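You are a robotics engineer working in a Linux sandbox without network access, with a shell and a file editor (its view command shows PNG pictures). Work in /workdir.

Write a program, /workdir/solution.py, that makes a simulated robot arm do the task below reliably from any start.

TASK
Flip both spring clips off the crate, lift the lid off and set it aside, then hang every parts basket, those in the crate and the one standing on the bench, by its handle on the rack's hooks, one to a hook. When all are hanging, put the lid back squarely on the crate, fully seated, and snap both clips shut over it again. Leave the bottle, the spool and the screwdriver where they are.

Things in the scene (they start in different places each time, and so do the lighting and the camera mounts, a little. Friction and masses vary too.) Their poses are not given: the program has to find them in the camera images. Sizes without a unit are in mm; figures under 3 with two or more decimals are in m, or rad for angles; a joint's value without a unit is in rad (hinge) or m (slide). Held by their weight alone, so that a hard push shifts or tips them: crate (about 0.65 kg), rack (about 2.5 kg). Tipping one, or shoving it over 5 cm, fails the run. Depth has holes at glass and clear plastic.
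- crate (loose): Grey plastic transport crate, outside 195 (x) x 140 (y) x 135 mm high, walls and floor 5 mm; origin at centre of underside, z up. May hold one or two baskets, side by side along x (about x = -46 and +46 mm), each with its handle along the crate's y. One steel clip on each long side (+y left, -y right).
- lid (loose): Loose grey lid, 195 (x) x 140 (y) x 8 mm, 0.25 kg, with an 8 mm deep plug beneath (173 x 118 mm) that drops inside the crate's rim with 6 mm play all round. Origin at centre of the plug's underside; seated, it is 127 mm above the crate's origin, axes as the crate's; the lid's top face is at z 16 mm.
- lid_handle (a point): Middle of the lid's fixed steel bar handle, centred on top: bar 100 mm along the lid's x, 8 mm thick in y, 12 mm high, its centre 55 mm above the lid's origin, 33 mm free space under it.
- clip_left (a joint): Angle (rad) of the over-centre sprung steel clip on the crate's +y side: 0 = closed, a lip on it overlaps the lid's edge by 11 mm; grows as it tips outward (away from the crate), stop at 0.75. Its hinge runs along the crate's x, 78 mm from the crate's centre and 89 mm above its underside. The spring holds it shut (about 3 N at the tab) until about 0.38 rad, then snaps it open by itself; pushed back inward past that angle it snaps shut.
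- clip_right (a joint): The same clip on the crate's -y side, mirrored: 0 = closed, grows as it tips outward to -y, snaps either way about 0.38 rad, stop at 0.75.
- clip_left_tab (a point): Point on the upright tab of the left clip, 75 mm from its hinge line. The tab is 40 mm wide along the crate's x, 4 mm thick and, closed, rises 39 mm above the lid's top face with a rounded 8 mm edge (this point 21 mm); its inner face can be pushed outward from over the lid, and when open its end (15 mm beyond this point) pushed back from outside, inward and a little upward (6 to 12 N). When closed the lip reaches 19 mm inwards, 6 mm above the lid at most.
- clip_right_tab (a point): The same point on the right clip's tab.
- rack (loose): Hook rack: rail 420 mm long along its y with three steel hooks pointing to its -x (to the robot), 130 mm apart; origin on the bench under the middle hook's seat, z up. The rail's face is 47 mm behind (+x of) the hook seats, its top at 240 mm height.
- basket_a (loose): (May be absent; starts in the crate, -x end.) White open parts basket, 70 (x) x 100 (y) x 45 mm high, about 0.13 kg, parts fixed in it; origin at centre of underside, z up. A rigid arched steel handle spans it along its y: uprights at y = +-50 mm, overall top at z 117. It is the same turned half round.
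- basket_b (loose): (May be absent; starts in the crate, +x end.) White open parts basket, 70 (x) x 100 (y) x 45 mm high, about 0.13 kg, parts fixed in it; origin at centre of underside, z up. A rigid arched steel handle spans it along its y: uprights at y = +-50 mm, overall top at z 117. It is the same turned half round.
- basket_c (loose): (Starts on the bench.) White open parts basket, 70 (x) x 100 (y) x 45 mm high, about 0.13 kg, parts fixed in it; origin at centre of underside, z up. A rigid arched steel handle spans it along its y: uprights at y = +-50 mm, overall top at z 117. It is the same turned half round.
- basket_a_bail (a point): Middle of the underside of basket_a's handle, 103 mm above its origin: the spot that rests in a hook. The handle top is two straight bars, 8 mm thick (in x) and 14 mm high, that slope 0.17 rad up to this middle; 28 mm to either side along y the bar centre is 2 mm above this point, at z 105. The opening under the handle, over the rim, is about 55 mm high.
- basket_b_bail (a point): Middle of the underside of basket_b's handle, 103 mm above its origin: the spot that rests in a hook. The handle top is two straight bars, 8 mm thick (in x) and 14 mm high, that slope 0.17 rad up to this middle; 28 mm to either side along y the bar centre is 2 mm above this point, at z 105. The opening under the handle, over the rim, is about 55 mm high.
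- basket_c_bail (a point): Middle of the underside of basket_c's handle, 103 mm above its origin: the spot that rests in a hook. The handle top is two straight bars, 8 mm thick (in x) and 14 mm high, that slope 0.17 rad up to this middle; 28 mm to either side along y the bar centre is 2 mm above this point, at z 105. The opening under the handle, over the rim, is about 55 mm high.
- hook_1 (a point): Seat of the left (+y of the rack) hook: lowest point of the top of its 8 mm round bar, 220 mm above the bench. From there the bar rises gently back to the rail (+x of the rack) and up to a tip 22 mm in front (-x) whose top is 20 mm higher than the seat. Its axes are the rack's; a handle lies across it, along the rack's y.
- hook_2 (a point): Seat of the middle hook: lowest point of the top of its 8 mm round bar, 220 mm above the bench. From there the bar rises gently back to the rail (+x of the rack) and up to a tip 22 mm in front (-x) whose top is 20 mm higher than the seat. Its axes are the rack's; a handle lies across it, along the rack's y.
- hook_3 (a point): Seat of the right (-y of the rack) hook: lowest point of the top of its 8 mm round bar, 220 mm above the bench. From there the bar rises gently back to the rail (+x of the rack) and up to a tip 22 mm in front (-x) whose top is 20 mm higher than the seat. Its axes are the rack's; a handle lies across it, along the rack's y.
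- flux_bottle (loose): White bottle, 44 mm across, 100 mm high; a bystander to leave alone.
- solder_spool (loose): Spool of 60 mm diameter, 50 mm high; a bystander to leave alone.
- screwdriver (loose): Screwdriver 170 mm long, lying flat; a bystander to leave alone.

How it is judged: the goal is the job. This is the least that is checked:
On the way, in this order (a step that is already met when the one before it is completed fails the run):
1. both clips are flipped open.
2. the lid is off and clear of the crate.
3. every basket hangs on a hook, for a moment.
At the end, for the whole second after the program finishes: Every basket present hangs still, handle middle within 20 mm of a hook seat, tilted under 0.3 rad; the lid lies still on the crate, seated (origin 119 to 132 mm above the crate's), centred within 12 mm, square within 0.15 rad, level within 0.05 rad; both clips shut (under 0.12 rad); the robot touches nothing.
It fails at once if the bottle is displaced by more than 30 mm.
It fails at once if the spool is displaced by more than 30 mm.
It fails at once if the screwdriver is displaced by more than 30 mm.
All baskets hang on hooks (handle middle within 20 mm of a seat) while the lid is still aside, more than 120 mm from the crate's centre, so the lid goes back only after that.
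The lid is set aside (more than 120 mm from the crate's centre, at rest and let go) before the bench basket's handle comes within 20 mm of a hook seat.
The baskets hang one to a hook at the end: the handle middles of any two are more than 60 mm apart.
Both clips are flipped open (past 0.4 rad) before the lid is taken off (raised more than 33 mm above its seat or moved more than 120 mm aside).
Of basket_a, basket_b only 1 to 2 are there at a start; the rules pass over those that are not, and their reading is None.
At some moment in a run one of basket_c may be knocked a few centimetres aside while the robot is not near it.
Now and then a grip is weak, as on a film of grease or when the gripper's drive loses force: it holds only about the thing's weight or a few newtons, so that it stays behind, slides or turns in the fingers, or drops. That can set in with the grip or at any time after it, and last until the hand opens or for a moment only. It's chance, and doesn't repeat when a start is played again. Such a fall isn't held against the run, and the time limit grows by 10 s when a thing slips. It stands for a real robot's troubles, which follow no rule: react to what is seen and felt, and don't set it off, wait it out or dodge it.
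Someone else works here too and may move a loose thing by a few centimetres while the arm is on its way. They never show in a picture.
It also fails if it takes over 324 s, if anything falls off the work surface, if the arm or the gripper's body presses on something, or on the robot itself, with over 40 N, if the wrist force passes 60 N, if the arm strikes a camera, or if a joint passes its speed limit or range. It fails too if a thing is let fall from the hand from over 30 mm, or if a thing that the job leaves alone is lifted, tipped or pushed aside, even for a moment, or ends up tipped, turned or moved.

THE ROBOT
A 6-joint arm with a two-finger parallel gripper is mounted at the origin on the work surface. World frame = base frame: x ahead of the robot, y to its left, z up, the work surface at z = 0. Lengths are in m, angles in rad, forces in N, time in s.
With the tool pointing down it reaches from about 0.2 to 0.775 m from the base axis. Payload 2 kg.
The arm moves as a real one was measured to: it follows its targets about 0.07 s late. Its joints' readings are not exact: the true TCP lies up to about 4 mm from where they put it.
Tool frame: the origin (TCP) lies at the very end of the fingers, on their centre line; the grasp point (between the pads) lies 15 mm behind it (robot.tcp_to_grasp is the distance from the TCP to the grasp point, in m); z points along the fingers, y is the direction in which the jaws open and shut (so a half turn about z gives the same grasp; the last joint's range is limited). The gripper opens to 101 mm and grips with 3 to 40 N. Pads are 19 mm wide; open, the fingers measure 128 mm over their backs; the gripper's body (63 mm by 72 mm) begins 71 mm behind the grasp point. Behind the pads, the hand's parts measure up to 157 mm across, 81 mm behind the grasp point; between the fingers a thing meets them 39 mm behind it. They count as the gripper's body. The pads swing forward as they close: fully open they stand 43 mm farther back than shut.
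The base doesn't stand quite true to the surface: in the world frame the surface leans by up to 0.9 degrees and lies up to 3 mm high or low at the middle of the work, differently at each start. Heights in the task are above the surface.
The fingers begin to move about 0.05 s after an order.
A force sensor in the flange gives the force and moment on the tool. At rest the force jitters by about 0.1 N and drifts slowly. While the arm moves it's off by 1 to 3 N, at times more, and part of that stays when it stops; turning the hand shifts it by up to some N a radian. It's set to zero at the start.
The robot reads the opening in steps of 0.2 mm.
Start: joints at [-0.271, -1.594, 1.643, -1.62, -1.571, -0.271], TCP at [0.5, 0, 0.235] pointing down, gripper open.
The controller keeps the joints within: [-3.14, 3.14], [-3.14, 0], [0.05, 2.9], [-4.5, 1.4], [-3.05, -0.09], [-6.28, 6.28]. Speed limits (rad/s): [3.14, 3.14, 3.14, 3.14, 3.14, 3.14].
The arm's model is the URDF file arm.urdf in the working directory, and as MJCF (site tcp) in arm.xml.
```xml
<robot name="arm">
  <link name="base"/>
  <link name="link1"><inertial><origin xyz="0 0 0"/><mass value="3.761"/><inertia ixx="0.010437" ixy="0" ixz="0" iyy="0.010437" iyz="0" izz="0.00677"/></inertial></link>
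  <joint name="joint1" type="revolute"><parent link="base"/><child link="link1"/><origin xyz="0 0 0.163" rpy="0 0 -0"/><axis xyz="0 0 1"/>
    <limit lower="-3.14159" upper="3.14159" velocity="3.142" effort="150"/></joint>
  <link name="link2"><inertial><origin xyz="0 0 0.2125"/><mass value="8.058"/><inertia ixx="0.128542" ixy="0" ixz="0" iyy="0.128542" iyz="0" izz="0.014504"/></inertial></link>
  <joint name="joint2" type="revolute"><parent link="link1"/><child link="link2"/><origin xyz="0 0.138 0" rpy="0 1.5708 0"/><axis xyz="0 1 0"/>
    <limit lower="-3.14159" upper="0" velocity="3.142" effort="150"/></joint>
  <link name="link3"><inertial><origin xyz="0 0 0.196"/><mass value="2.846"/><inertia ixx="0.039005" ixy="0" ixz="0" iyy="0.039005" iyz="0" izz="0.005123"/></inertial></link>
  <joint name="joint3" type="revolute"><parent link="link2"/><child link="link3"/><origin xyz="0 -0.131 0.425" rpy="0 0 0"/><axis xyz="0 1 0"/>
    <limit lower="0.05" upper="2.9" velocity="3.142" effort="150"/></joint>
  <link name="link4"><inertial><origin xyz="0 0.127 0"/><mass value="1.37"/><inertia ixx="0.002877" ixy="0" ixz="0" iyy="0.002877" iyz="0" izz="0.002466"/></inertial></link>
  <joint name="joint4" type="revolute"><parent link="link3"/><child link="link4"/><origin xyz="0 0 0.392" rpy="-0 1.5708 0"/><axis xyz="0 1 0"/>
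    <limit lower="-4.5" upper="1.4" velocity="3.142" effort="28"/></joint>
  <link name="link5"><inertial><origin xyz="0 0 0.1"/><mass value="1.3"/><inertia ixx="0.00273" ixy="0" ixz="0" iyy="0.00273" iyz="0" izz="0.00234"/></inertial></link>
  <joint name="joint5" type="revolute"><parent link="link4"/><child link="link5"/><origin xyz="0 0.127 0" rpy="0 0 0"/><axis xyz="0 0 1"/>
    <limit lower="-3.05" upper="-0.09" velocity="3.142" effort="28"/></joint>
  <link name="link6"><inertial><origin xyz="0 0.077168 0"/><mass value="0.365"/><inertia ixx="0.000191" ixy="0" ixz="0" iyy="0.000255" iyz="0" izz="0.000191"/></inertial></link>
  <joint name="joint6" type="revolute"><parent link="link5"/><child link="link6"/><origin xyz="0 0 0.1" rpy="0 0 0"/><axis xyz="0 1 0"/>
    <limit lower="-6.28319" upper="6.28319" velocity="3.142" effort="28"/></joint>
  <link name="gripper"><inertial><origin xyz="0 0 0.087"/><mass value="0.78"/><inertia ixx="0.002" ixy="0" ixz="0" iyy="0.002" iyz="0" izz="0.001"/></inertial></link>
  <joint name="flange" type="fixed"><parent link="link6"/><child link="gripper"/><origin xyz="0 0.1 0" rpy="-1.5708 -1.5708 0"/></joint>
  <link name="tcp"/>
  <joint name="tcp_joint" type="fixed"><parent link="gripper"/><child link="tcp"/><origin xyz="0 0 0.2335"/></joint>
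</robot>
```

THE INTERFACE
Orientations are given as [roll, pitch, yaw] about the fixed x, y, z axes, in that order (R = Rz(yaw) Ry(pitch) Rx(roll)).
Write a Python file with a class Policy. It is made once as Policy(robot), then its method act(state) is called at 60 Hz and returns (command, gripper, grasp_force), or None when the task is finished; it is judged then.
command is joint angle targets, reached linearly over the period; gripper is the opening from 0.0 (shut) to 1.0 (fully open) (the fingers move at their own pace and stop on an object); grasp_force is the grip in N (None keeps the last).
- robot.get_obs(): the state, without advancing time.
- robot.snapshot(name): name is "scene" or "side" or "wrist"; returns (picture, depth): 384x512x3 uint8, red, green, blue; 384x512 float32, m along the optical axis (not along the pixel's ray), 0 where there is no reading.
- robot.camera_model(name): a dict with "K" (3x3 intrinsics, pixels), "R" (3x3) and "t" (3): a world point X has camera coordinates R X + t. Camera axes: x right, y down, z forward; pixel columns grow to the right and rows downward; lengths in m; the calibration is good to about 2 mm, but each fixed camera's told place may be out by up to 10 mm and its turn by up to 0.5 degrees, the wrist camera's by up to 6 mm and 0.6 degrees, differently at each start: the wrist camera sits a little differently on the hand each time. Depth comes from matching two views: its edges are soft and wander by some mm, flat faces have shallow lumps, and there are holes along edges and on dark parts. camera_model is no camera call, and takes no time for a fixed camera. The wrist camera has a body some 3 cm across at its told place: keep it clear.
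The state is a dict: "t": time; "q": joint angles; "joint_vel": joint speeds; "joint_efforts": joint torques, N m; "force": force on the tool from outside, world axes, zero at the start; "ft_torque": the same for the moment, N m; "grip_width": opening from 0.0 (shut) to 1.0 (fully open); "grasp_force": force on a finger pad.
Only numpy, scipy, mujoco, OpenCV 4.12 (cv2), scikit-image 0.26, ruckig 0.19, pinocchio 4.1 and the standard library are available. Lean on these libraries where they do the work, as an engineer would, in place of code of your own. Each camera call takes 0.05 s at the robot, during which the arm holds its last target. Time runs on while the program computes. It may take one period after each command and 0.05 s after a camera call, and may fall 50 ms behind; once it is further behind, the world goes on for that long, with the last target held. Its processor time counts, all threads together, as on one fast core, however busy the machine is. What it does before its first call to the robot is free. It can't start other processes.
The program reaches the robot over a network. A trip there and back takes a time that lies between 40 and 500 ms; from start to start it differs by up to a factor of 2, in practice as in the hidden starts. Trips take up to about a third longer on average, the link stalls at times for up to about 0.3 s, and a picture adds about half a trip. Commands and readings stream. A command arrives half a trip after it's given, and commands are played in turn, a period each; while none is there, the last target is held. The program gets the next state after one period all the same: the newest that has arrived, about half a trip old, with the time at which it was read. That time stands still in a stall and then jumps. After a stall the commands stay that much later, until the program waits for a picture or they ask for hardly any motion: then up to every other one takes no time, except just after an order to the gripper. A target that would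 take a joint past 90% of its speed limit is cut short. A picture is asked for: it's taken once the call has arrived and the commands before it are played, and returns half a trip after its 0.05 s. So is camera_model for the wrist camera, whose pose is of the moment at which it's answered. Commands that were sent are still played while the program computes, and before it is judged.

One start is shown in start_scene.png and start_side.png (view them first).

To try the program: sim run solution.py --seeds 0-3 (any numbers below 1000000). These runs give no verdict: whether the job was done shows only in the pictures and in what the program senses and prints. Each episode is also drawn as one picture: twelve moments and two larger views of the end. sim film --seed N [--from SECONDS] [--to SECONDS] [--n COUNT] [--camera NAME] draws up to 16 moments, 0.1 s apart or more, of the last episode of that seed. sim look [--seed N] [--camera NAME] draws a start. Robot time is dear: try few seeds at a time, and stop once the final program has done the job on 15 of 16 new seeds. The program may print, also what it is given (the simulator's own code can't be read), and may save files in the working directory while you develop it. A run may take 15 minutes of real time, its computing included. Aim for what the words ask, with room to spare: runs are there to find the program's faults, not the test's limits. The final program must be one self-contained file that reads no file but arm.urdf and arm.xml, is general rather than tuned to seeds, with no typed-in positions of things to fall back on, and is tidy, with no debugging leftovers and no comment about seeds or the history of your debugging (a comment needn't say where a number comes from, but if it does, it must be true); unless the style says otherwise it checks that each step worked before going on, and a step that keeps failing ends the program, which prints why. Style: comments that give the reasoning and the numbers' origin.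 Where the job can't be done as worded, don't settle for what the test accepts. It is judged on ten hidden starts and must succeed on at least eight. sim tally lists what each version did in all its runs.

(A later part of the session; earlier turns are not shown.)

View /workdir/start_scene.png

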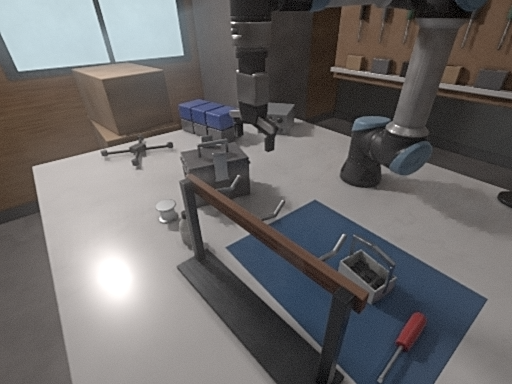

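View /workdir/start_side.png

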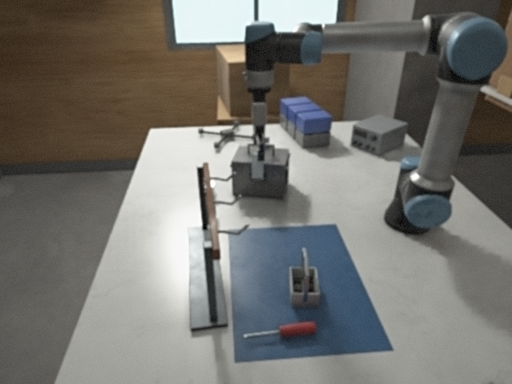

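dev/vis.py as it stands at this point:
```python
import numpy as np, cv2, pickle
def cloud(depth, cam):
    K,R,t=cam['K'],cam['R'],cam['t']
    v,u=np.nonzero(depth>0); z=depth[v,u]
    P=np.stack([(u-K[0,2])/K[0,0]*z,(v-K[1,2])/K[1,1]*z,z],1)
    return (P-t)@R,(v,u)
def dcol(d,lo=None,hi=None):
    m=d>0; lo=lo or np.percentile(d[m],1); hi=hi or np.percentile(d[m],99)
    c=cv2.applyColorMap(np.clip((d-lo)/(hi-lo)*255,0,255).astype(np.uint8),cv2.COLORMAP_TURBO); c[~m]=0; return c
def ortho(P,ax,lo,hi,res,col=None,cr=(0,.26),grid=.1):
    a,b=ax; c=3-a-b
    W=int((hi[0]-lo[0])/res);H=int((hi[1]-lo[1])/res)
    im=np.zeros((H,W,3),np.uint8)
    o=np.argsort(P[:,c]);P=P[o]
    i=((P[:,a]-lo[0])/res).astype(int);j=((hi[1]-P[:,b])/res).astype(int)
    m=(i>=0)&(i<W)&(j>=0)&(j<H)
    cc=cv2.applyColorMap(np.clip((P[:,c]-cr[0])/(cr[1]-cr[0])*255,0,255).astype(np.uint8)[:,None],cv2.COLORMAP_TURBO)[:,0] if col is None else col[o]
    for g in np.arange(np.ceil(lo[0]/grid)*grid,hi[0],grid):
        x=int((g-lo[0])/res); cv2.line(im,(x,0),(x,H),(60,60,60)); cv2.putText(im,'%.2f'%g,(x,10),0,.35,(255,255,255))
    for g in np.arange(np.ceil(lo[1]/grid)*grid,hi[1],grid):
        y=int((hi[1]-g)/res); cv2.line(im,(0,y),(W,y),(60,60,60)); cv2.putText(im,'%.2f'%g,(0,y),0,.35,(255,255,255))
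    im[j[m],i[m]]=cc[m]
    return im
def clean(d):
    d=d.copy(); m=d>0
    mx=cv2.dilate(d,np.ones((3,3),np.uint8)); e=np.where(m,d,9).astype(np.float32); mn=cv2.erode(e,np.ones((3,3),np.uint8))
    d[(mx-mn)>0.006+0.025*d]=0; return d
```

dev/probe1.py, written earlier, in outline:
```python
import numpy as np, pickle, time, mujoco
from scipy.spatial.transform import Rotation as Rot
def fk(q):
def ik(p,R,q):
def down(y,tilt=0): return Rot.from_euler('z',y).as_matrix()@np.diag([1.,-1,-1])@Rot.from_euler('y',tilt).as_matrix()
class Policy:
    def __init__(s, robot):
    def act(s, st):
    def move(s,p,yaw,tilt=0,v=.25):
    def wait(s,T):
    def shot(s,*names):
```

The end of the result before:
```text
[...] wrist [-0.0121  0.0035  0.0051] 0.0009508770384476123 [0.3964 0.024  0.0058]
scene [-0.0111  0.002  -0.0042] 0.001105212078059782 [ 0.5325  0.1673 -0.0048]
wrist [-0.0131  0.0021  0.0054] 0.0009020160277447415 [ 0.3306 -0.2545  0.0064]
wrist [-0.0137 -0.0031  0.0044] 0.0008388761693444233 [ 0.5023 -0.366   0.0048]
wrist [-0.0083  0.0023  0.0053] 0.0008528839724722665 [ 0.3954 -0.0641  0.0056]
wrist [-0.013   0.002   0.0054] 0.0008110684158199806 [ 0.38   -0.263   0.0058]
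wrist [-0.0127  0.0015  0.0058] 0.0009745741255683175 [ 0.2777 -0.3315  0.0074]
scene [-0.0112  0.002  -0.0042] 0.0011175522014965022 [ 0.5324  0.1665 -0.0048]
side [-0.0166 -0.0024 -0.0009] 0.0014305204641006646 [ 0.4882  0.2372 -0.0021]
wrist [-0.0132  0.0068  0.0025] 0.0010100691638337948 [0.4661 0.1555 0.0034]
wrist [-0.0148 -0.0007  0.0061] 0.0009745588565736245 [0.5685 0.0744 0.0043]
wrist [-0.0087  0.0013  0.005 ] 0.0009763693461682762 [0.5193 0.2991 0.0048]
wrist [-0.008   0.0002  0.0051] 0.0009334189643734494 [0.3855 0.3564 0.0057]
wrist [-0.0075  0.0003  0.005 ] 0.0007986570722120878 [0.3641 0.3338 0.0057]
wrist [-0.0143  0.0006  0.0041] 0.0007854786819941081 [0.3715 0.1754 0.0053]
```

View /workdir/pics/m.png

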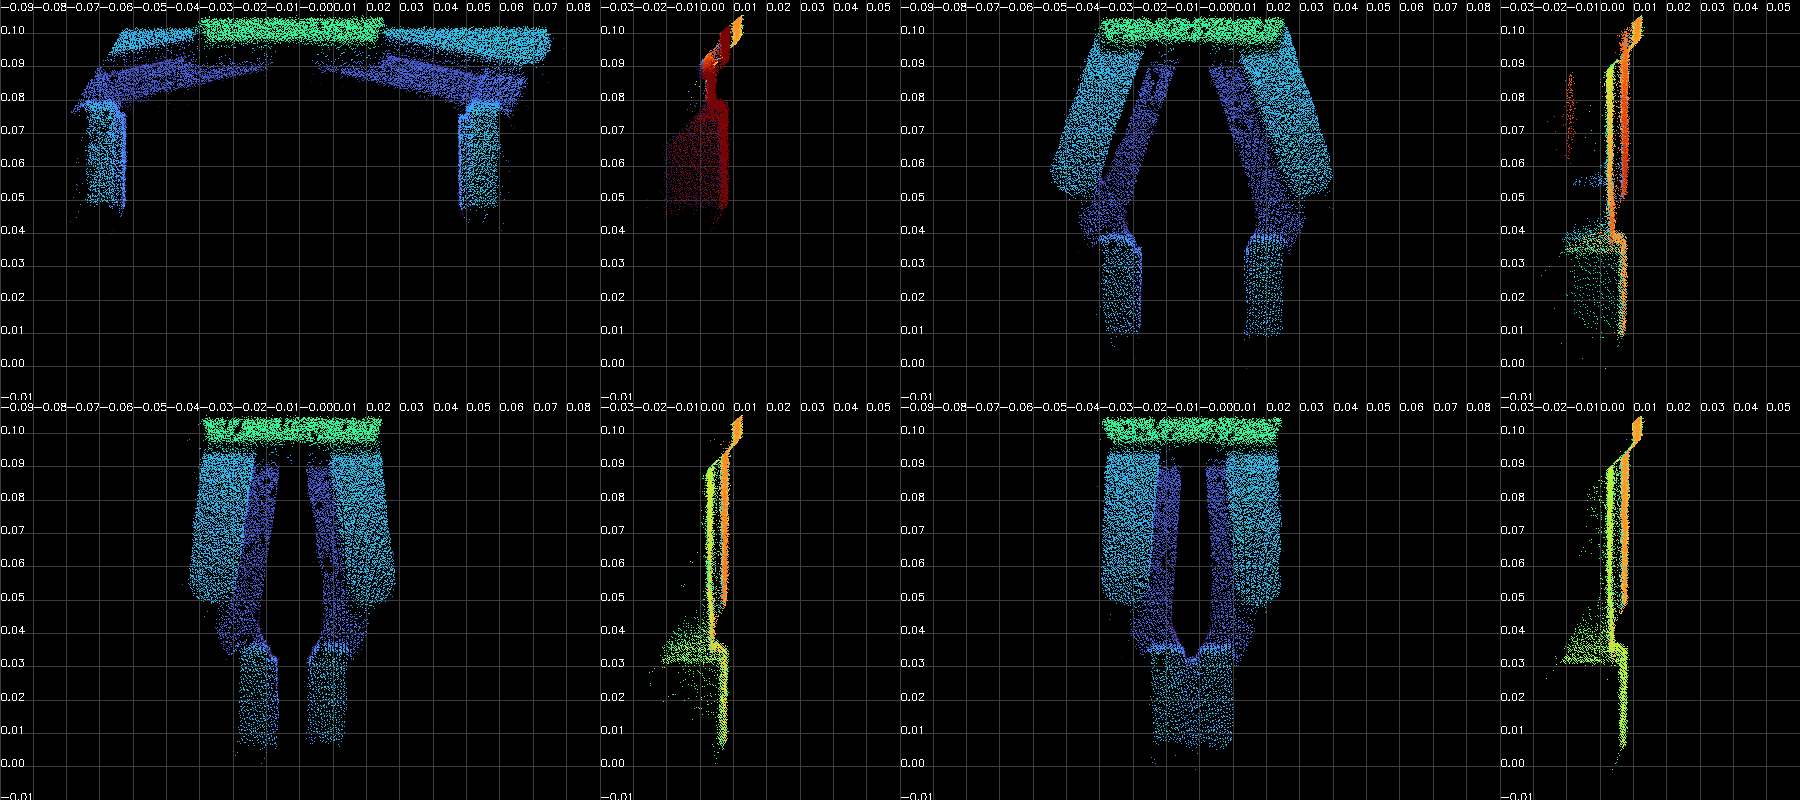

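```bash
cd /workdir; python - <<'E'
import sys; sys.path.insert(0,'dev')
from vis import *
from probe1 import fk,Rot
S,L=pickle.load(open('data/p1.pkl','rb'))
W=[s for s in S if s['n']=='wrist']
np.set_printoptions(precision=4,suppress=True,linewidth=150)
def wc(s):
    p,R=fk(s['st']['q']);P,_=cloud(clean(s['d']),s['cam']);P=(P-p)@R
    P=P[~((P[:,2]<.01)&(P[:,0]<.05)&(abs(P[:,1])<.1))]+[.0025,.0024,.005]
    P=P@R.T+p; P[:,2]-= -.0112*(P[:,0]-.45)+.001*P[:,1]+.0002
    P[:,0]-=.0112*P[:,2]
    return P
C=[wc(s) for s in W]
def loc(P,c,y): return (P-np.r_[c,0])@Rot.from_euler('z',y).as_matrix()
for i in range(0,9):
    P=C[i];m=(abs(P[:,2]-.143)<.006)&(P[:,1]<-.05);h=(abs(P[:,2]-.188)<.004)&(P[:,1]<-.05)
    print(i,np.median(P[m,2]),cv2.minAreaRect(P[m,:2].astype(np.float32)*1000), np.median(P[h,2]) if h.any() else 0)
P=np.vstack([C[i] for i in (0,1,5,6,7,8,9)]);m=(abs(C[7][:,2]-.143)<.004)
P2=np.vstack([C[6],C[7]]);m=(abs(P2[:,2]-.143)<.004);r=cv2.minAreaRect(P2[m,:2].astype(np.float32));print(r)
y=np.radians(r[2]) if r[1][0]>r[1][1] else np.radians(r[2]-90)
P=loc(P,r[0],y);P=P[(abs(P[:,0])<.13)&(abs(P[:,1])<.13)]
k=dict(res=.0005,grid=.02)
a=np.hstack([ortho(P,(0,1),(-.13,-.11),(.13,.11),**k),ortho(P,(1,2),(-.13,-.01),(.13,.21),cr=(-.1,.1),**k),ortho(P,(0,2),(-.13,-.01),(.13,.21),cr=(-.1,.1),**k)])
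P=C[15];m=(abs(P[:,2]-.043)<.006)&(abs(P[:,0]-.37)<.1)&(abs(P[:,1]-.25)<.1);r=cv2.minAreaRect(P[m,:2].astype(np.float32));print(r)
y=np.radians(r[2]) if r[1][0]<r[1][1] else np.radians(r[2]-90)
P=loc(np.vstack(C[13:]),r[0],y);P=P[(abs(P[:,0])<.08)&(abs(P[:,1])<.08)]
k=dict(res=.0003,grid=.01)
b=np.hstack([ortho(P,(0,1),(-.078,-.07),(.078,.07),cr=(0,.12),**k),ortho(P,(1,2),(-.078,-.01),(.078,.13),cr=(-.1,.1),**k),ortho(P,(0,2),(-.078,-.01),(.078,.13),cr=(-.1,.1),**k)])
P=np.vstack(C[10:13]);m=(abs(P[:,2]-.24)<.003)&(P[:,0]>.615);r=cv2.minAreaRect(P[m,:2].astype(np.float32));print(r)
y=np.radians(r[2]) if r[1][0]<r[1][1] else np.radians(r[2]-90)
sc=[cloud(clean(s['d']),s['cam'])[0]+[0,0,.006] for s in S if s['n']=='scene'][0]
P=loc(P,r[0],y);P=P[(abs(P[:,0])<.12)&(abs(P[:,1])<.24)];sc=loc(sc,r[0],y);sc=sc[(abs(sc[:,0])<.12)&(abs(sc[:,1])<.24)]
k=dict(res=.0005,grid=.02)
c=np.hstack([ortho(P,(1,0),(-.26,-.13),(.26,.13),**k),ortho(P,(0,2),(-.13,-.01),(.13,.25),cr=(-.2,.2),**k)])
d=np.hstack([ortho(np.vstack([P,sc]),(1,2),(-.26,-.01),(.26,.25),cr=(-.1,.1),**k),ortho(sc,(0,2),(-.13,-.01),(.13,.25),cr=(-.2,.2),**k)])
w=min(x.shape[1] for x in (a,b,c,d))
cv2.imwrite('pics/m.png',np.vstack([x[:,:w] for x in (a,b,c,d)]))
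E
```

View /workdir/pics/m.png

```text
0 0.14196014592636994 ((455.6988525390625, -170.55494689941406), (199.62632751464844, 77.07209014892578), 14.4128999710083) 0
1 0.14207675477942355 ((462.63519287109375, -196.67190551757812), (198.56703186035156, 131.6541290283203), 14.699042320251465) 0.18657344695127093
2 0.14208175934309986 ((463.46185302734375, -196.04063415527344), (196.36370849609375, 131.75039672851562), 14.705451011657715) 0.18661143924661594
3 0.14210816147171348 ((463.726806640625, -196.2960205078125), (195.96099853515625, 132.3090362548828), 14.014729499816895) 0.1865919749371392
4 0.1421116318660075 ((462.4634094238281, -196.52317810058594), (199.96266174316406, 132.68380737304688), 15.285614013671875) 0.186714910144692
5 0.1427186348406701 ((448.95623779296875, -216.98104858398438), (154.41558837890625, 152.6357421875), 14.342300415039062) 0.18735466735831585
6 0.14283303171121248 ((470.99176025390625, -215.48397827148438), (195.6716766357422, 147.93124389648438), 13.899835586547852) 0.1874527349313843
7 0.14272782993871969 ((468.7008972167969, -203.1822052001953), (197.06546020507812, 144.1427459716797), 14.343271255493164) 0.18736458644560788
8 0.14277272816026654 ((465.84271240234375, -211.64553833007812), (193.9076690673828, 155.59756469726562), 14.331161499023438) 0.1874289604197436
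((0.47047919034957886, -0.2100958675146103), (0.1957191675901413, 0.1585463136434555), 14.159814834594727)
((0.3412565588951111, 0.22739064693450928), (0.10464594513177872, 0.07058967649936676), 72.99761962890625)
((0.6600798964500427, 0.19161048531532288), (0.03534979373216629, 0.3987959027290344), 3.7194414138793945)
```

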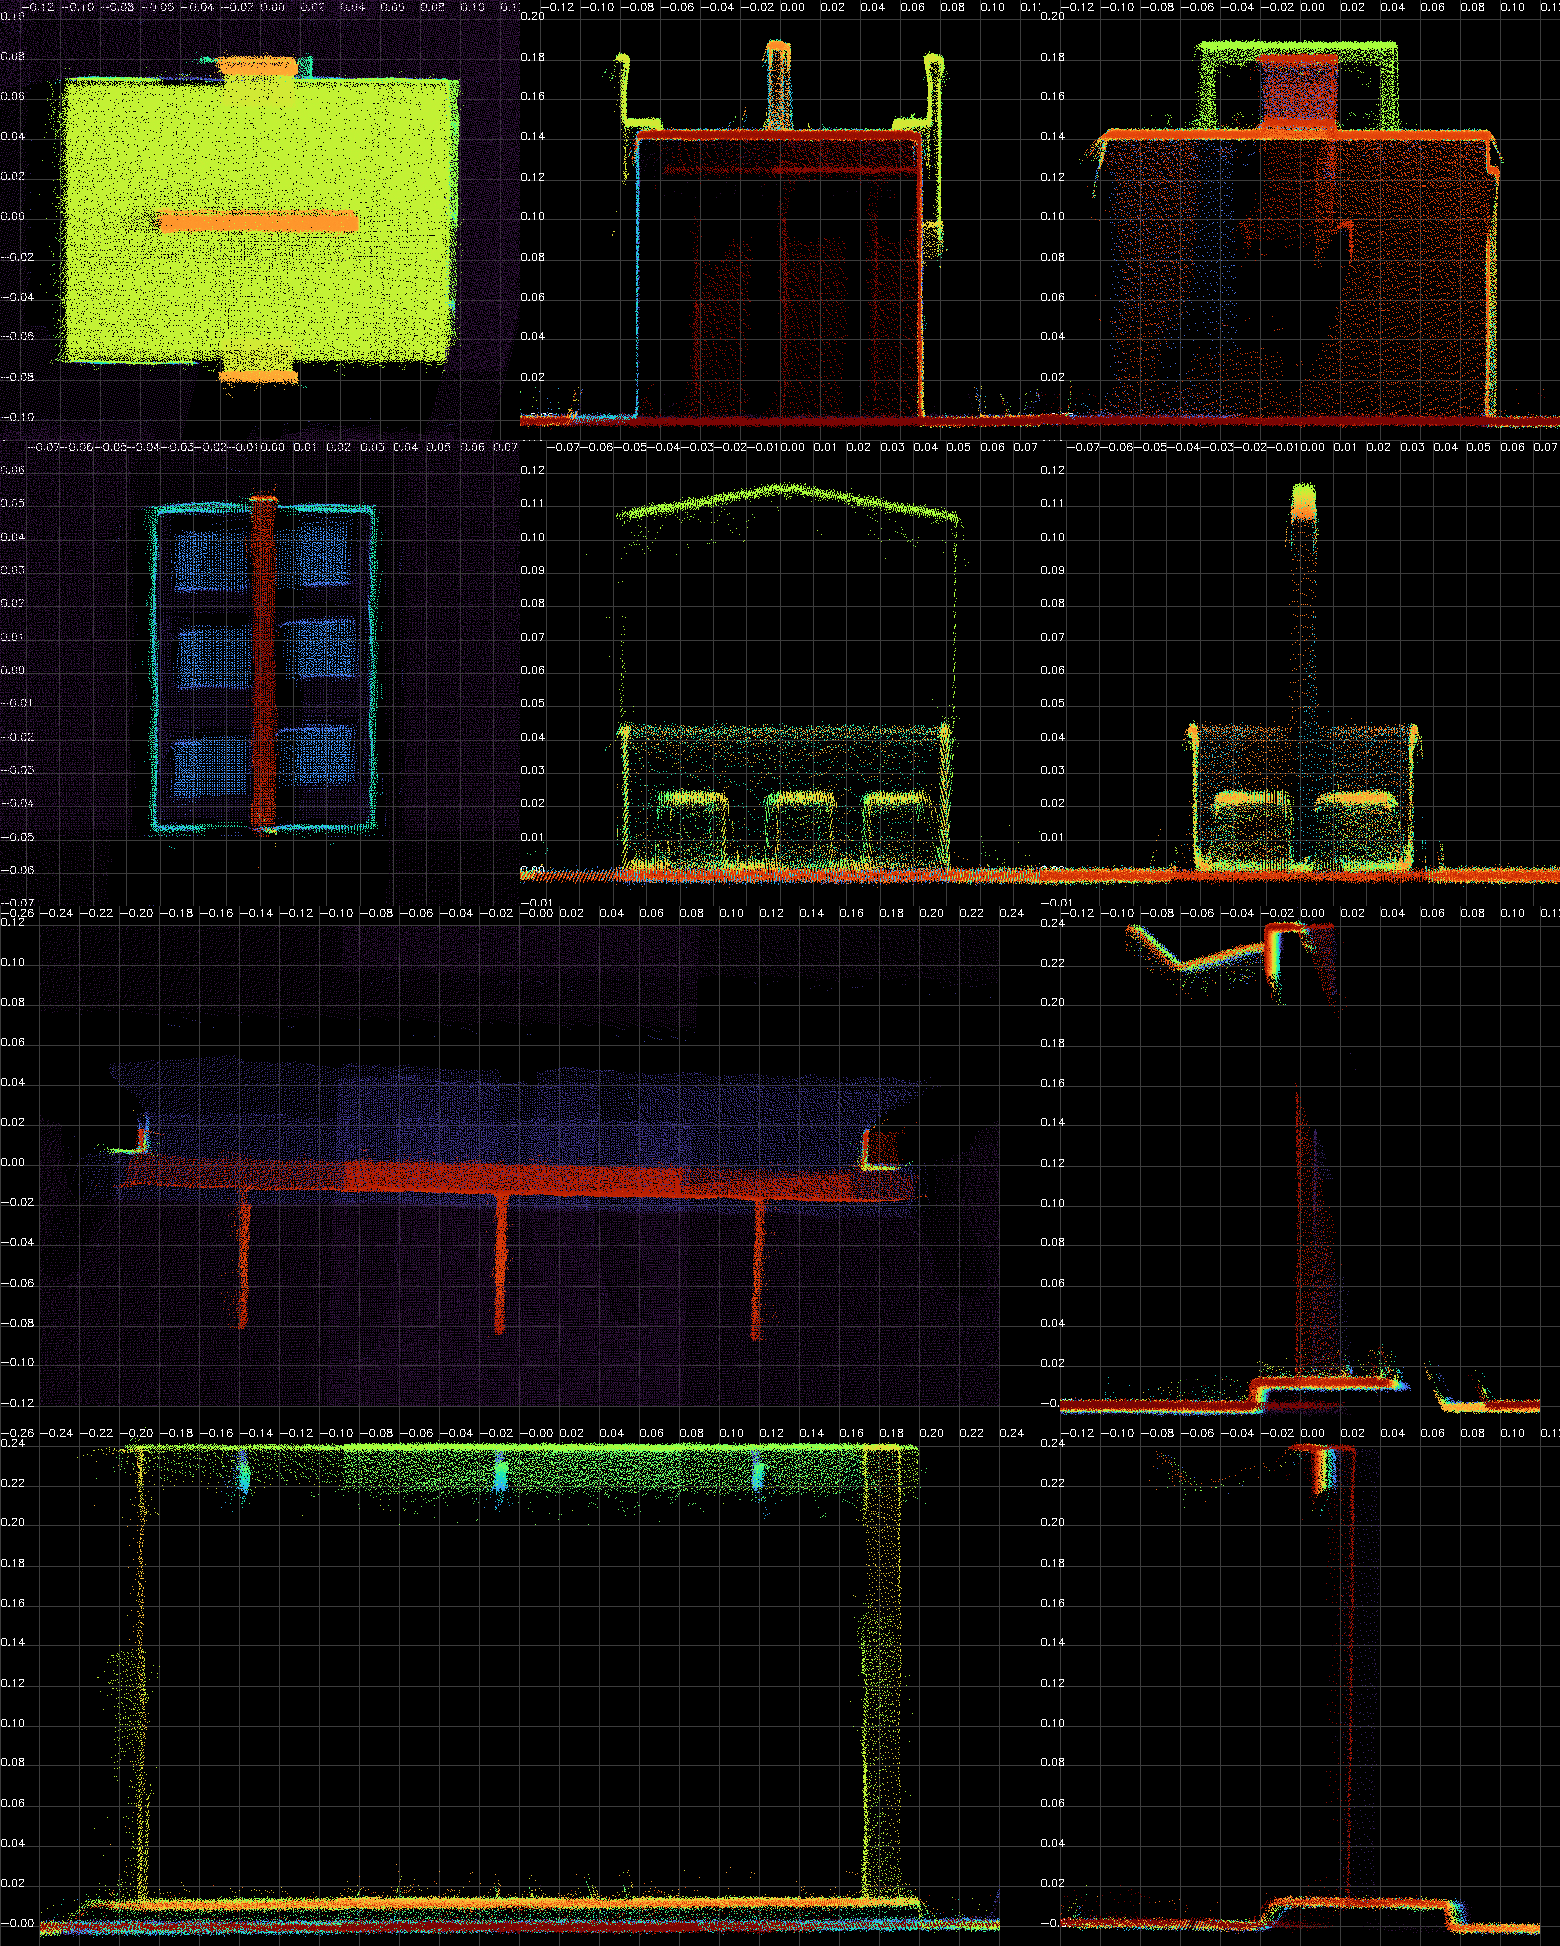

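```bash
cd /workdir; cat > dev/a_percep.py <<'E'
"""Unpack a clipped crate, hang the parts baskets on the rack, and close the crate again.

The fixed cameras only say roughly where things are.  Every grasp, push and release is aimed
from a close wrist picture, in which a box model of the thing is fitted to the depth, and is
checked in another picture afterwards.  The link is too slow to steer by force, so force only
serves as an emergency brake.

Poses are 4x4 matrices in the bench frame (the base frame levelled to the measured bench).
Lengths are in m; mm(...) marks figures given in mm.
"""
import itertools

import cv2
import mujoco
import numpy as np
from scipy import ndimage
from scipy.interpolate import CubicSpline
from scipy.spatial import cKDTree
from scipy.spatial.transform import Rotation

RATE = 60
inv = np.linalg.inv
norm = np.linalg.norm


# ------------------------------------------------------------------------------ poses

def mm(*values):
    return np.array(values, float) / 1000


def shift(p):
    T = np.eye(4)
    T[:3, 3] = p
    return T


def turn(rotvec):
    T = np.eye(4)
    T[:3, :3] = Rotation.from_rotvec(rotvec).as_matrix()
    return T


def rx(angle):
    return turn([angle, 0, 0])


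def ry(angle):
    return turn([0, angle, 0])


def rz(angle):
    return turn([0, 0, angle])


def apply(T, points):
    return points @ T[:3, :3].T + T[:3, 3]


def wrap(angle, period=2 * np.pi):
    return (angle + period / 2) % period - period / 2


def swing_of(z):
    """The shortest rotation vector that takes the vertical to the unit vector z."""
    axis = np.array([-z[1], z[0], 0.0])
    return axis / max(norm(axis), 1e-9) * np.arccos(np.clip(z[2], -1, 1))


def tilt_of(T):
    return norm(swing_of(T[:3, 2]))


def yaw_of(T):
    """The turn about the vertical that is left when the tilt is taken out."""
    R = turn(-swing_of(T[:3, 2])) @ T
    return np.arctan2(R[1, 0], R[0, 0])


def angle_between(A, B):
    return Rotation.from_matrix(A[:3, :3].T @ B[:3, :3]).magnitude()


def gap_between(A, B):
    return norm(A[:3, 3] - B[:3, 3])


def levelled(T):
    return shift(T[:3, 3]) @ rz(yaw_of(T))


def raised(T, dz):
    return shift([0, 0, dz]) @ T


def at_height(T, z):
    return raised(T, z - T[2, 3])


def facing(T, yaw):
    """Of a half-turn symmetric thing's two poses, the one whose yaw is nearer to `yaw`."""
    return T if abs(wrap(yaw_of(T) - yaw)) <= np.pi / 2 else T @ rz(np.pi)


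DOWN = rx(np.pi)  # the hand pointing down, the wrist camera on its +x side


# ----------------------------------------------------------------------------- shapes

def box(centre, size, pitch, frame=np.eye(4)):
    """A box (mm) whose faces are sampled every `pitch` mm: densely where a part is telling."""
    return frame @ shift(mm(*centre)), mm(*size) / 2, pitch / 1000


class Shape:
    """A union of boxes, with its faces for fitting and surface samples for scoring."""

    def __init__(self, boxes):
        self.boxes = boxes
        centres, axes, halves, samples, normals = [], [], [], [], []
        for (T, half, pitch), n, sign in itertools.product(boxes, range(3), (1, -1)):
            u, v = (n + 1) % 3, (n + 2) % 3
            frame = np.array([T[:3, u], T[:3, v], sign * T[:3, n]])
            centres.append(T[:3, 3] + half[n] * frame[2])
            axes.append(frame)
            halves.append(half[[u, v]])
            counts = np.maximum(np.round(2 * halves[-1] / pitch), 1)
            ticks = [((np.arange(c) + 0.5) / c * 2 - 1) * h for c, h in zip(counts, halves[-1])]
            grid = np.array(list(itertools.product(*ticks)))
            samples.append(centres[-1] + grid @ frame[:2])
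            normals.append(np.tile(frame[2], (len(grid), 1)))
        self.centres, self.axes, self.halves = map(np.array, (centres, axes, halves))
        samples, normals = np.vstack(samples), np.vstack(normals)
        exposed = self.distance(samples + 0.001 * normals) > 0.0005
        self.samples, self.normals = samples[exposed], normals[exposed]
        self.lo, self.hi = samples.min(0), samples.max(0)

    def distance(self, points):
        """Distance of points (own frame) from the solid; 0 inside."""
        best = np.full(len(points), np.inf)
        for T, half, _ in self.boxes:
            outside = np.maximum(np.abs((points - T[:3, 3]) @ T[:3, :3]) - half, 0)
            best = np.minimum(best, np.einsum("ij,ij->i", outside, outside))
        return np.sqrt(best)

    def near(self, T, points, margin):
        """Which of the points lie within `margin` of the shape at pose T."""
        local = apply(inv(T), points)
        close = np.all((local > self.lo - margin) & (local < self.hi + margin), axis=1)
        close[close] = self.distance(local[close]) < margin
        return close


# Sizes are the task's.  Those it leaves out (basket walls and contents, rail section, posts,
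# foot, slope of the hook shanks, handle legs, the hand's links) were read off wrist depth.
SIDES = (1, -1)
CLIP_OPEN = 0.75
LID_SEAT = shift(mm(0, 0, 127))
BAIL = mm(0, 0, 103)
HOOK_SEATS = [mm(0, y, 220) for y in (130, 0, -130)]


def clip_frame(side, angle):
    """At the hinge, in the crate's frame: z along the tab, y out of its outer face."""
    return rz(0 if side > 0 else np.pi) @ shift(mm(0, 78, 89)) @ rx(-angle)


def clip_boxes(side, angle):
    frame = clip_frame(side, angle)
    return [box((0, 0, 48), (40, 4, 74), 6, frame), box((0, 0, 89), (40, 7, 8), 4, frame),
            box((0, -10, 57.5), (38, 18, 5), 5, frame)]


def lid_boxes(frame=np.eye(4)):
    return ([box((0, 0, 12), (195, 140, 8), 12, frame), box((0, 0, 4), (173, 118, 8), 20, frame),
             box((0, 0, 55), (100, 8, 12), 3, frame)]
            + [box((46 * s, 0, 32.5), (8, 8, 33), 6, frame) for s in SIDES])


def crate_shape(lid, angles):
    boxes = [box((0, 0, 2.5), (195, 140, 5), 25)]
    for side, angle in zip(SIDES, angles):
        boxes += [box((0, 67.5 * side, 65), (195, 5, 130), 18),
                  box((95 * side, 0, 65), (5, 140, 130), 18),
                  box((0, 67.5 * side, 132.5), (195, 5, 5), 5),
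                  box((95 * side, 0, 132.5), (5, 140, 5), 5),
                  box((100 * side, 0, 121), (5, 140, 8), 10)]
        boxes += clip_boxes(side, angle) if angle is not None else []
    return Shape(boxes + (lid_boxes(LID_SEAT) if lid else []))


def basket_shape():
    boxes = [box((0, 0, 1.5), (70, 100, 3), 14)]
    for s in SIDES:
        bar = shift(mm(0, 28 * s, 105)) @ rx(-0.17 * s)
        boxes += [box((33.5 * s, 0, 22.5), (3, 100, 45), 7), box((0, 48.5 * s, 22.5), (70, 3, 45), 7),
                  box((0, 50 * s, 72), (8, 4, 56), 6), box((0, -2 * s, 0), (8, 53, 14), 3, bar)]
        boxes += [box((16 * s, y, 13), (22, 19, 20), 10) for y in (-31, 0, 31)]
    return Shape(boxes)


def rack_shape():
    boxes = [box((55, 0, 228), (16, 420, 24), 10), box((83, 0, 6), (90, 420, 12), 30)]
    boxes += [box((73, 190 * s, 126), (20, 20, 228), 18) for s in SIDES]
    for seat in HOOK_SEATS:
        bend = shift(seat - mm(0, 0, 4))
        boxes += [box((24, 0, 0), (48, 7, 7), 3, bend @ ry(-0.22)),
                  box((-16, 0, 0), (34, 7, 7), 3, bend @ ry(0.74))]
    return Shape(boxes)


LID = Shape(lid_boxes())
BASKET = basket_shape()
RACK = rack_shape()
OPEN_CRATE = crate_shape(False, (CLIP_OPEN, CLIP_OPEN))
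SHUT_CRATE = crate_shape(True, (0, 0))
LIDDED_CRATE = crate_shape(True, (None, None))
CLIP_ANGLES = np.linspace(0, CLIP_OPEN, 16)
CLIP = Shape([(inv(clip_frame(1, 0)) @ T, half, pitch) for T, half, pitch in clip_boxes(1, 0)])


# ------------------------------------------------------------------------- perception

class View:
    """One depth picture, taken from the camera pose `camera`; `hand` is the TCP's pose then."""

    def __init__(self, depth, K, camera, hand):
        self.K, self.camera, self.eye = K, camera, camera[:3, 3]
        filled = np.where(depth > 0, depth, np.float32(9))
        window = np.ones((3, 3), np.uint8)
        # Soft edges leave pixels floating between a thing and what is behind it.
        steady = cv2.dilate(depth, window) - cv2.erode(filled, window) < 0.006 + 0.025 * depth
        self.depth = np.where(steady, depth, 0)
        self.nearest = cv2.erode(filled, np.ones((5, 5), np.uint8))
        v, u = np.nonzero(self.depth > 0)
        keep = (u + v) % 2 == 0
        v, u = v[keep], u[keep]
        points = apply(camera, pixel_rays(K, u, v) * self.depth[v, u][:, None])
        x, y, z = apply(inv(hand), points).T
        on_hand = (np.abs(y) < 0.09) & (np.abs(x) < np.where(z < -0.08, 0.05, 0.014)) & (z < 0.003)
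        self.points = points[~on_hand]

    def things(self, *known):
        """The points clear of the bench that none of the `known` (shape, pose) accounts for."""
        points = self.points[(self.points[:, 2] > 0.008) & (self.points[:, 2] < 0.42)]
        for shape, T in known:
            points = points[~shape.near(T, points, 0.0045)]
        return points

    def support(self, shape, T):
        """Shares of the shape's near side that are seen in place, and that are seen through."""
        local = apply(inv(self.camera) @ T, shape.samples)
        normals = shape.normals @ (inv(self.camera) @ T)[:3, :3].T
        local = local[np.einsum("ij,ij->i", local, normals) < -0.25 * norm(local, axis=1)]
        total = max(len(local), 1)
        local = local[local[:, 2] > 0.05]
        u, v = np.round(local @ self.K[:2].T / local[:, 2:]).astype(int).T
        inside = (u >= 0) & (u < self.depth.shape[1]) & (v >= 0) & (v < self.depth.shape[0])
        u, v, z = u[inside], v[inside], local[inside, 2]
        tolerance = 0.002 + 0.01 * z  # depth noise grows with range
        seen = (np.abs(self.depth[v, u] - z) < tolerance) | (np.abs(self.nearest[v, u] - z) < tolerance)
        through = ~seen & (self.nearest[v, u] > z) & (self.nearest[v, u] < 9)
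        return seen.sum() / total, through.sum() / total

    def score(self, shape, T):
        seen, through = self.support(shape, T)
        return seen - 3 * through


def pixel_rays(K, u, v):
    return np.stack([(u - K[0, 2]) / K[0, 0], (v - K[1, 2]) / K[1, 1], np.ones(len(u))], axis=1)


def thinned(points, count):
    if len(points) <= count:
        return points
    return points[np.random.default_rng(0).choice(len(points), count, replace=False)]


def refine(shape, T, points, eye, upright, count):
    """Robust ICP of the points against those faces of the shape that look at the camera.

    A point beyond a face's border also pulls along the face, so outlines fix the pose too.
    """
    points = thinned(points[shape.near(T, points, 0.02)], count)
    if len(points) < 30:
        return T
    free = [0, 1, 2, 5] if upright else list(range(6))
    middle = shift((shape.lo + shape.hi) / 2)
    for scale in mm(10, 8, 6, 5, 4, 3, 3, 2.5, 2, 2, 2, 2):
        local = apply(inv(T), points)
        front = np.einsum("ij,ij->i", apply(inv(T), eye) - shape.centres, shape.axes[:, 2]) > 0
        axes, halves = shape.axes[front], shape.halves[front]
        origins = np.einsum("fij,fj->fi", axes, shape.centres[front])
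        off = (local @ axes.reshape(-1, 3).T).reshape(len(local), -1, 3) - origins
        off[..., :2] -= np.clip(off[..., :2], -halves, halves)
        squared = np.einsum("nfi,nfi->nf", off, off)
        face = squared.argmin(1)
        rows = np.arange(len(local))
        residual, direction = off[rows, face], axes[face]
        weight = (residual != 0) / (1 + squared[rows, face, None] / scale ** 2) ** 2
        lever = np.cross((local - middle[:3, 3])[:, None], direction)
        J = np.concatenate([direction, lever], axis=2).reshape(-1, 6)[:, free]
        JW = J.T * weight.ravel()
        damping = np.array([1, 1, 1, 0.002, 0.002, 0.002])[free]  # holds what the view leaves open
        step = np.zeros(6)
        step[free] = np.linalg.solve(JW @ J + np.diag(damping), JW @ residual.ravel())
        T = T @ middle @ shift(step[:3]) @ turn(step[3:]) @ inv(middle)
    return T


def search(shape, view, points, rotations, centre, reach, cell, count):
    """Rough poses: slide each rotation of the shape through the box centre +- reach.

    A voxel counts +1 beside a point and -1 above everything seen in its column.
    """
    radius = norm(np.maximum(-shape.lo, shape.hi))
    pad = int(radius / cell) + 2
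    steps = np.round(np.asarray(reach) / cell).astype(int)
    size = 2 * (steps + pad) + 1
    corner = centre - (steps + pad) * cell

    def voxels(P):
        index = np.round((P - corner) / cell).astype(int)
        return index[np.all((index >= 0) & (index < size), axis=1)]

    occupied = np.zeros(size, bool)
    occupied[tuple(voxels(points).T)] = True
    top = np.full(size[:2], -1)
    everything = voxels(view.points)
    np.maximum.at(top, tuple(everything[:, :2].T), everything[:, 2])
    top = ndimage.maximum_filter(top, 3)[..., None]
    value = -2 * ((top >= 0) & (np.arange(size[2]) > top + 1)).astype(np.int16)
    value[ndimage.binary_dilation(occupied)] = 1
    value[occupied] = 2
    value = np.ascontiguousarray(value.transpose(2, 0, 1))
    nx, ny, nz = 2 * steps + 1
    sight = (view.eye - centre) / norm(view.eye - centre)
    ranked = []
    for R in rotations:
        samples = thinned(shape.samples[shape.normals @ (R[:3, :3].T @ sight) > 0.2], 120)
        total = np.zeros((nz, nx, ny), np.int16)
        for i, j, k in (np.round(apply(R, samples) / cell).astype(int) + pad).tolist():
            total += value[k:k + nz, i:i + nx, j:j + ny]
        k, i, j = np.unravel_index(total.argmax(), total.shape)
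        ranked.append((total.max() / len(samples), shift(centre + ([i, j, k] - steps) * cell) @ R))
    picked = []
    for _, T in sorted(ranked, key=lambda entry: -entry[0]):
        if all(gap_between(T, P) > 0.02 or angle_between(T, P) > 0.35 for P in picked):
            picked.append(T)
            if len(picked) == count:
                break
    return picked


def best_fit(shape, view, points, starts, upright, least):
    """The best refined start, or None unless the share `least` of it is seen and little is missing."""
    if len(starts) > 1:
        starts = [refine(shape, T, points, view.eye, upright, 500) for T in starts]
    T = refine(shape, max(starts, key=lambda T: view.score(shape, T)), points, view.eye, upright, 3000)
    seen, through = view.support(shape, T)
    return T if seen >= least and through <= 0.12 * seen else None


def fit_near(shape, view, points, guess, upright=False, least=0.2, reach=0.06):
    """A thing that was at `guess` and may since have been pushed by up to `reach`."""
    base = guess.copy()
    base[:3, 3] = 0
    rotations = [rz(a) @ base for a in np.linspace(-0.6, 0.6, 13)]
    starts = search(shape, view, points, rotations, guess[:3, 3], (reach, reach, 0), 0.005, 2)
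    return best_fit(shape, view, points, [guess] + starts, upright, least)


def clip_angle(view, crate, side):
    scores = [view.score(CLIP, crate @ clip_frame(side, angle)) for angle in CLIP_ANGLES]
    return CLIP_ANGLES[np.argmax(scores)] if max(scores) > 0.15 else None


def finger_offset(depth, K, mount):
    """How far the shut fingertips appear from where they are, in the tool frame.

    The pads' side that faces the camera is the plane x = 9.5 mm; its outline is centred on
    y = 0 and ends at z = 0.
    """
    nearest = ndimage.distance_transform_edt(depth == 0, return_distances=False, return_indices=True)
    depth = depth[tuple(nearest)]
    v, u = np.nonzero(depth < norm(mount[:3, 3]) + 0.025)
    rays = pixel_rays(K, u, v) @ mount[:3, :3].T
    x, y, z = (mount[:3, 3] + rays * depth[v, u][:, None]).T
    face = np.median(x[(np.abs(x) < 0.03) & (np.abs(y) < 0.015) & (z > -0.025) & (z < -0.012)])
    _, y, z = (mount[:3, 3] + rays * ((face - mount[0, 3]) / rays[:, :1])).T
    pads = (np.abs(y) < 0.028) & (z > -0.022) & (z < 0.015)
    shank = pads & (z < -0.01)
    middle = np.median(y[shank])
    tip = np.median([z[pads & (u == c)].max() for c in np.unique(u[shank & (np.abs(y - middle) < 0.006)])])
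    return np.array([face - 0.0095, middle, tip])


def fit_bench(clouds):
    """Bench plane and wrist camera tilt from (points, hand pose) of views with different yaws.

    The bench's lean stays put when the hand turns, while the camera's tilt turns with it.
    """
    rows, heights = [], []
    for points, hand in clouds:
        P = thinned(points[(np.abs(points[:, 2]) < 0.025) & (norm(points[:, :2], axis=1) < 0.8)], 4000)
        arm = P - hand[:3, 3]
        rows.append(np.column_stack([P[:, :2], np.ones(len(P))]
                                    + [-np.cross(hand[:3, k], arm)[:, 2] for k in (0, 1)]))
        heights.append(P[:, 2])
    A, z = np.vstack(rows), np.concatenate(heights)
    keep = np.ones(len(z), bool)
    for limit in mm(10, 5, 3, 3, 3):
        c = np.linalg.lstsq(A[keep], z[keep], rcond=None)[0]
        keep = np.abs(A @ c - z) < limit
    up = np.array([-c[0], -c[1], 1])
    return shift([0, 0, c[2]]) @ turn(swing_of(up / norm(up))), turn([c[3], c[4], 0])
E
cat > dev/t1.py <<'E'
import sys,time; sys.path.insert(0,'dev')
from a_percep import *
import pickle
from probe1 import fk
np.set_printoptions(precision=4,suppress=True,linewidth=150)
S,L=pickle.load(open('data/p1.pkl','rb'))
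def H(s):
    p,R=fk(s['st']['q']);T=np.eye(4);T[:3,:3]=R;T[:3,3]=p;return T
def C(c):
    T=np.eye(4);T[:3,:3]=c['R'];T[:3,3]=c['t'];return inv(T)
W=[s for s in S if s['n']=='wrist'];K=W[0]['cam']['K']
mount=inv(H(W[0]))@C(W[0]['cam'])
t=time.time();o=finger_offset(W[4]['d'],K,mount);print(o,time.time()-t);mount=shift(-o)@mount
B,e=fit_bench([(View(s['d'],K,H(s)@mount,H(s)).points,H(s)) for s in (W[4],W[9],W[11])]);print(B,e)
mount=e@mount
V=[View(s['d'],K,inv(B)@H(s)@mount,inv(B)@H(s)) for s in W]
def pr(n,sh,v,T,t):
    print(n,None if T is None else (T[:3,3]*1e3,round(yaw_of(T),3),round(tilt_of(T),3),np.array(v.support(sh,T))),'%.2fs'%(time.time()-t))
G={}
for s in [s for s in S if s['n']!='wrist'][-2:][::-1]:
    v=View(s['d'],s['cam']['K'],inv(B)@C(s['cam']),inv(B)@H(s))
    for n,sh,per in (('crate',SHUT_CRATE,np.pi),('rack',RACK,2*np.pi),('basket',BASKET,np.pi)):
        t=time.time();p=v.things()
        st=search(sh,v,p,[rz(a) for a in np.arange(-per/2,per/2,.1)],np.array([.45,0,0]),(.35,.6,.008),.008,4)
        T=best_fit(sh,v,p,st,True,.15);pr(s['n']+n,sh,v,T,t);G[n]=T
for i in range(0,9):
    t=time.time();T=fit_near(SHUT_CRATE,V[i],V[i].things(),G['crate'],True);pr(i,SHUT_CRATE,V[i],T,t)
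    if T is not None:
        print('   ',[clip_angle(V[i],T,s) for s in SIDES]);T=fit_near(LID,V[i],V[i].things((OPEN_CRATE,T)),T@LID_SEAT);pr('   lid',LID,V[i],T,t)
for i in (10,11,12):
    t=time.time();T=fit_near(RACK,V[i],V[i].things(),G['rack'],True,.1);pr(i,RACK,V[i],T,t)
for i in (1,10,12,13,14,15):
    t=time.time();T=fit_near(BASKET,V[i],V[i].things(),G['basket']);pr(i,BASKET,V[i],T,t)
E
OMP_NUM_THREADS=1 python dev/t1.py
```

```text
[-0.0025 -0.0021 -0.0043] 0.019290685653686523
[[ 0.9999 -0.      0.0113  0.    ]
 [-0.      1.      0.0005  0.    ]
 [-0.0113 -0.0005  0.9999  0.0061]
 [ 0.      0.      0.      1.    ]] [[ 1.     -0.      0.0003  0.    ]
 [-0.      1.      0.0033  0.    ]
 [-0.0003 -0.0033  1.      0.    ]
 [ 0.      0.      0.      1.    ]]
sidecrate (array([ 468.4437, -217.4152,   -0.8217]), np.float64(0.247), np.float64(0.0), array([0.6649, 0.0046])) 0.19s
siderack None 0.15s
sidebasket (array([363.8767, 252.7084,  -0.6244]), np.float64(-0.275), np.float64(0.0), array([0.7423, 0.0638])) 0.10s
scenecrate (array([ 478.6786, -213.6368,   -6.5273]), np.float64(0.252), np.float64(0.0), array([0.5959, 0.    ])) 0.18s
scenerack (array([608.5705, 176.0636,  -4.0045]), np.float64(0.098), np.float64(0.0), array([0.8406, 0.0054])) 0.20s
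scenebasket (array([373.7503, 255.4381,  -4.9668]), np.float64(-0.294), np.float64(0.0), array([0.7665, 0.    ])) 0.10s
0 (array([ 467.1105, -211.1977,   -0.8464]), np.float64(0.242), np.float64(0.0), array([0.2104, 0.    ])) 0.19s
    [np.float64(0.0), None]
   lid None 0.26s
1 (array([ 466.9967, -211.1846,   -0.734 ]), np.float64(0.242), np.float64(0.0), array([0.4784, 0.    ])) 0.20s
    [np.float64(0.0), None]
   lid (array([ 466.8939, -210.9146,  126.218 ]), np.float64(0.243), np.float64(0.001), array([0.8677, 0.    ])) 0.27s
2 (array([ 466.8985, -211.1543,   -0.749 ]), np.float64(0.244), np.float64(0.0), array([0.4743, 0.    ])) 0.20s
    [np.float64(0.0), None]
   lid (array([ 466.6315, -211.0372,  126.2669]), np.float64(0.245), np.float64(0.001), array([0.8633, 0.    ])) 0.27s
3 (array([ 466.9484, -211.0844,   -0.7111]), np.float64(0.243), np.float64(0.0), array([0.4754, 0.    ])) 0.22s
    [np.float64(0.0), None]
   lid (array([ 466.5815, -210.9283,  126.2824]), np.float64(0.241), np.float64(0.002), array([0.8677, 0.    ])) 0.30s
4 (array([ 466.8738, -211.1242,   -0.6852]), np.float64(0.245), np.float64(0.0), array([0.4733, 0.    ])) 0.21s
    [np.float64(0.0), None]
   lid (array([ 466.6345, -210.7958,  126.2647]), np.float64(0.24), np.float64(0.002), array([0.8655, 0.    ])) 0.29s
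5 (array([ 470.3963, -211.6572,   -0.7514]), np.float64(0.256), np.float64(0.0), array([0.6171, 0.    ])) 0.18s
    [np.float64(0.0), np.float64(0.0)]
   lid (array([ 469.0945, -212.1362,  126.2668]), np.float64(0.261), np.float64(0.001), array([0.8047, 0.    ])) 0.25s
6 (array([ 470.6854, -212.8898,   -0.5556]), np.float64(0.239), np.float64(0.0), array([0.5129, 0.    ])) 0.20s
    [np.float64(0.0), np.float64(0.0)]
   lid (array([ 470.4784, -213.043 ,  126.4339]), np.float64(0.244), np.float64(0.002), array([0.9278, 0.    ])) 0.28s
7 (array([ 469.9778, -211.1389,   -0.725 ]), np.float64(0.245), np.float64(0.0), array([0.4961, 0.    ])) 0.21s
    [np.float64(0.0), np.float64(0.0)]
   lid (array([ 470.1013, -210.9305,  126.2907]), np.float64(0.24), np.float64(0.0), array([0.9416, 0.    ])) 0.29s
8 (array([ 469.0311, -211.835 ,   -0.7231]), np.float64(0.246), np.float64(0.0), array([0.6365, 0.    ])) 0.22s
    [np.float64(0.0), np.float64(0.0)]
   lid (array([ 469.5206, -210.7989,  126.2997]), np.float64(0.234), np.float64(0.002), array([0.9158, 0.0034])) 0.32s
10 (array([600.7187, 177.9087,  -1.0039]), np.float64(0.087), np.float64(0.0), array([0.6346, 0.0077])) 0.15s
11 (array([600.5904, 176.4884,  -0.1799]), np.float64(0.088), np.float64(0.0), array([0.6546, 0.0266])) 0.15s
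12 (array([601.0373, 178.6262,  -0.034 ]), np.float64(0.088), np.float64(0.0), array([0.6498, 0.0092])) 0.15s
1 (array([366.846 , 258.9786,   0.1153]), np.float64(-0.292), np.float64(0.003), array([0.6701, 0.0013])) 0.12s
10 (array([365.4573, 260.1039,   0.0971]), np.float64(-0.296), np.float64(0.005), array([0.6906, 0.0033])) 0.09s
12 (array([366.1045, 260.7633,   0.8305]), np.float64(-0.291), np.float64(0.003), array([0.8012, 0.    ])) 0.11s
13 (array([342.2785, 229.7622,  -0.2309]), np.float64(-0.303), np.float64(0.019), array([0.8702, 0.0337])) 0.09s
14 (array([342.8835, 229.0492,  -0.519 ]), np.float64(-0.293), np.float64(0.005), array([0.7741, 0.    ])) 0.12s
15 (array([342.3503, 227.8814,  -0.6713]), np.float64(-0.293), np.float64(0.007), array([0.7867, 0.0035])) 0.14s
```

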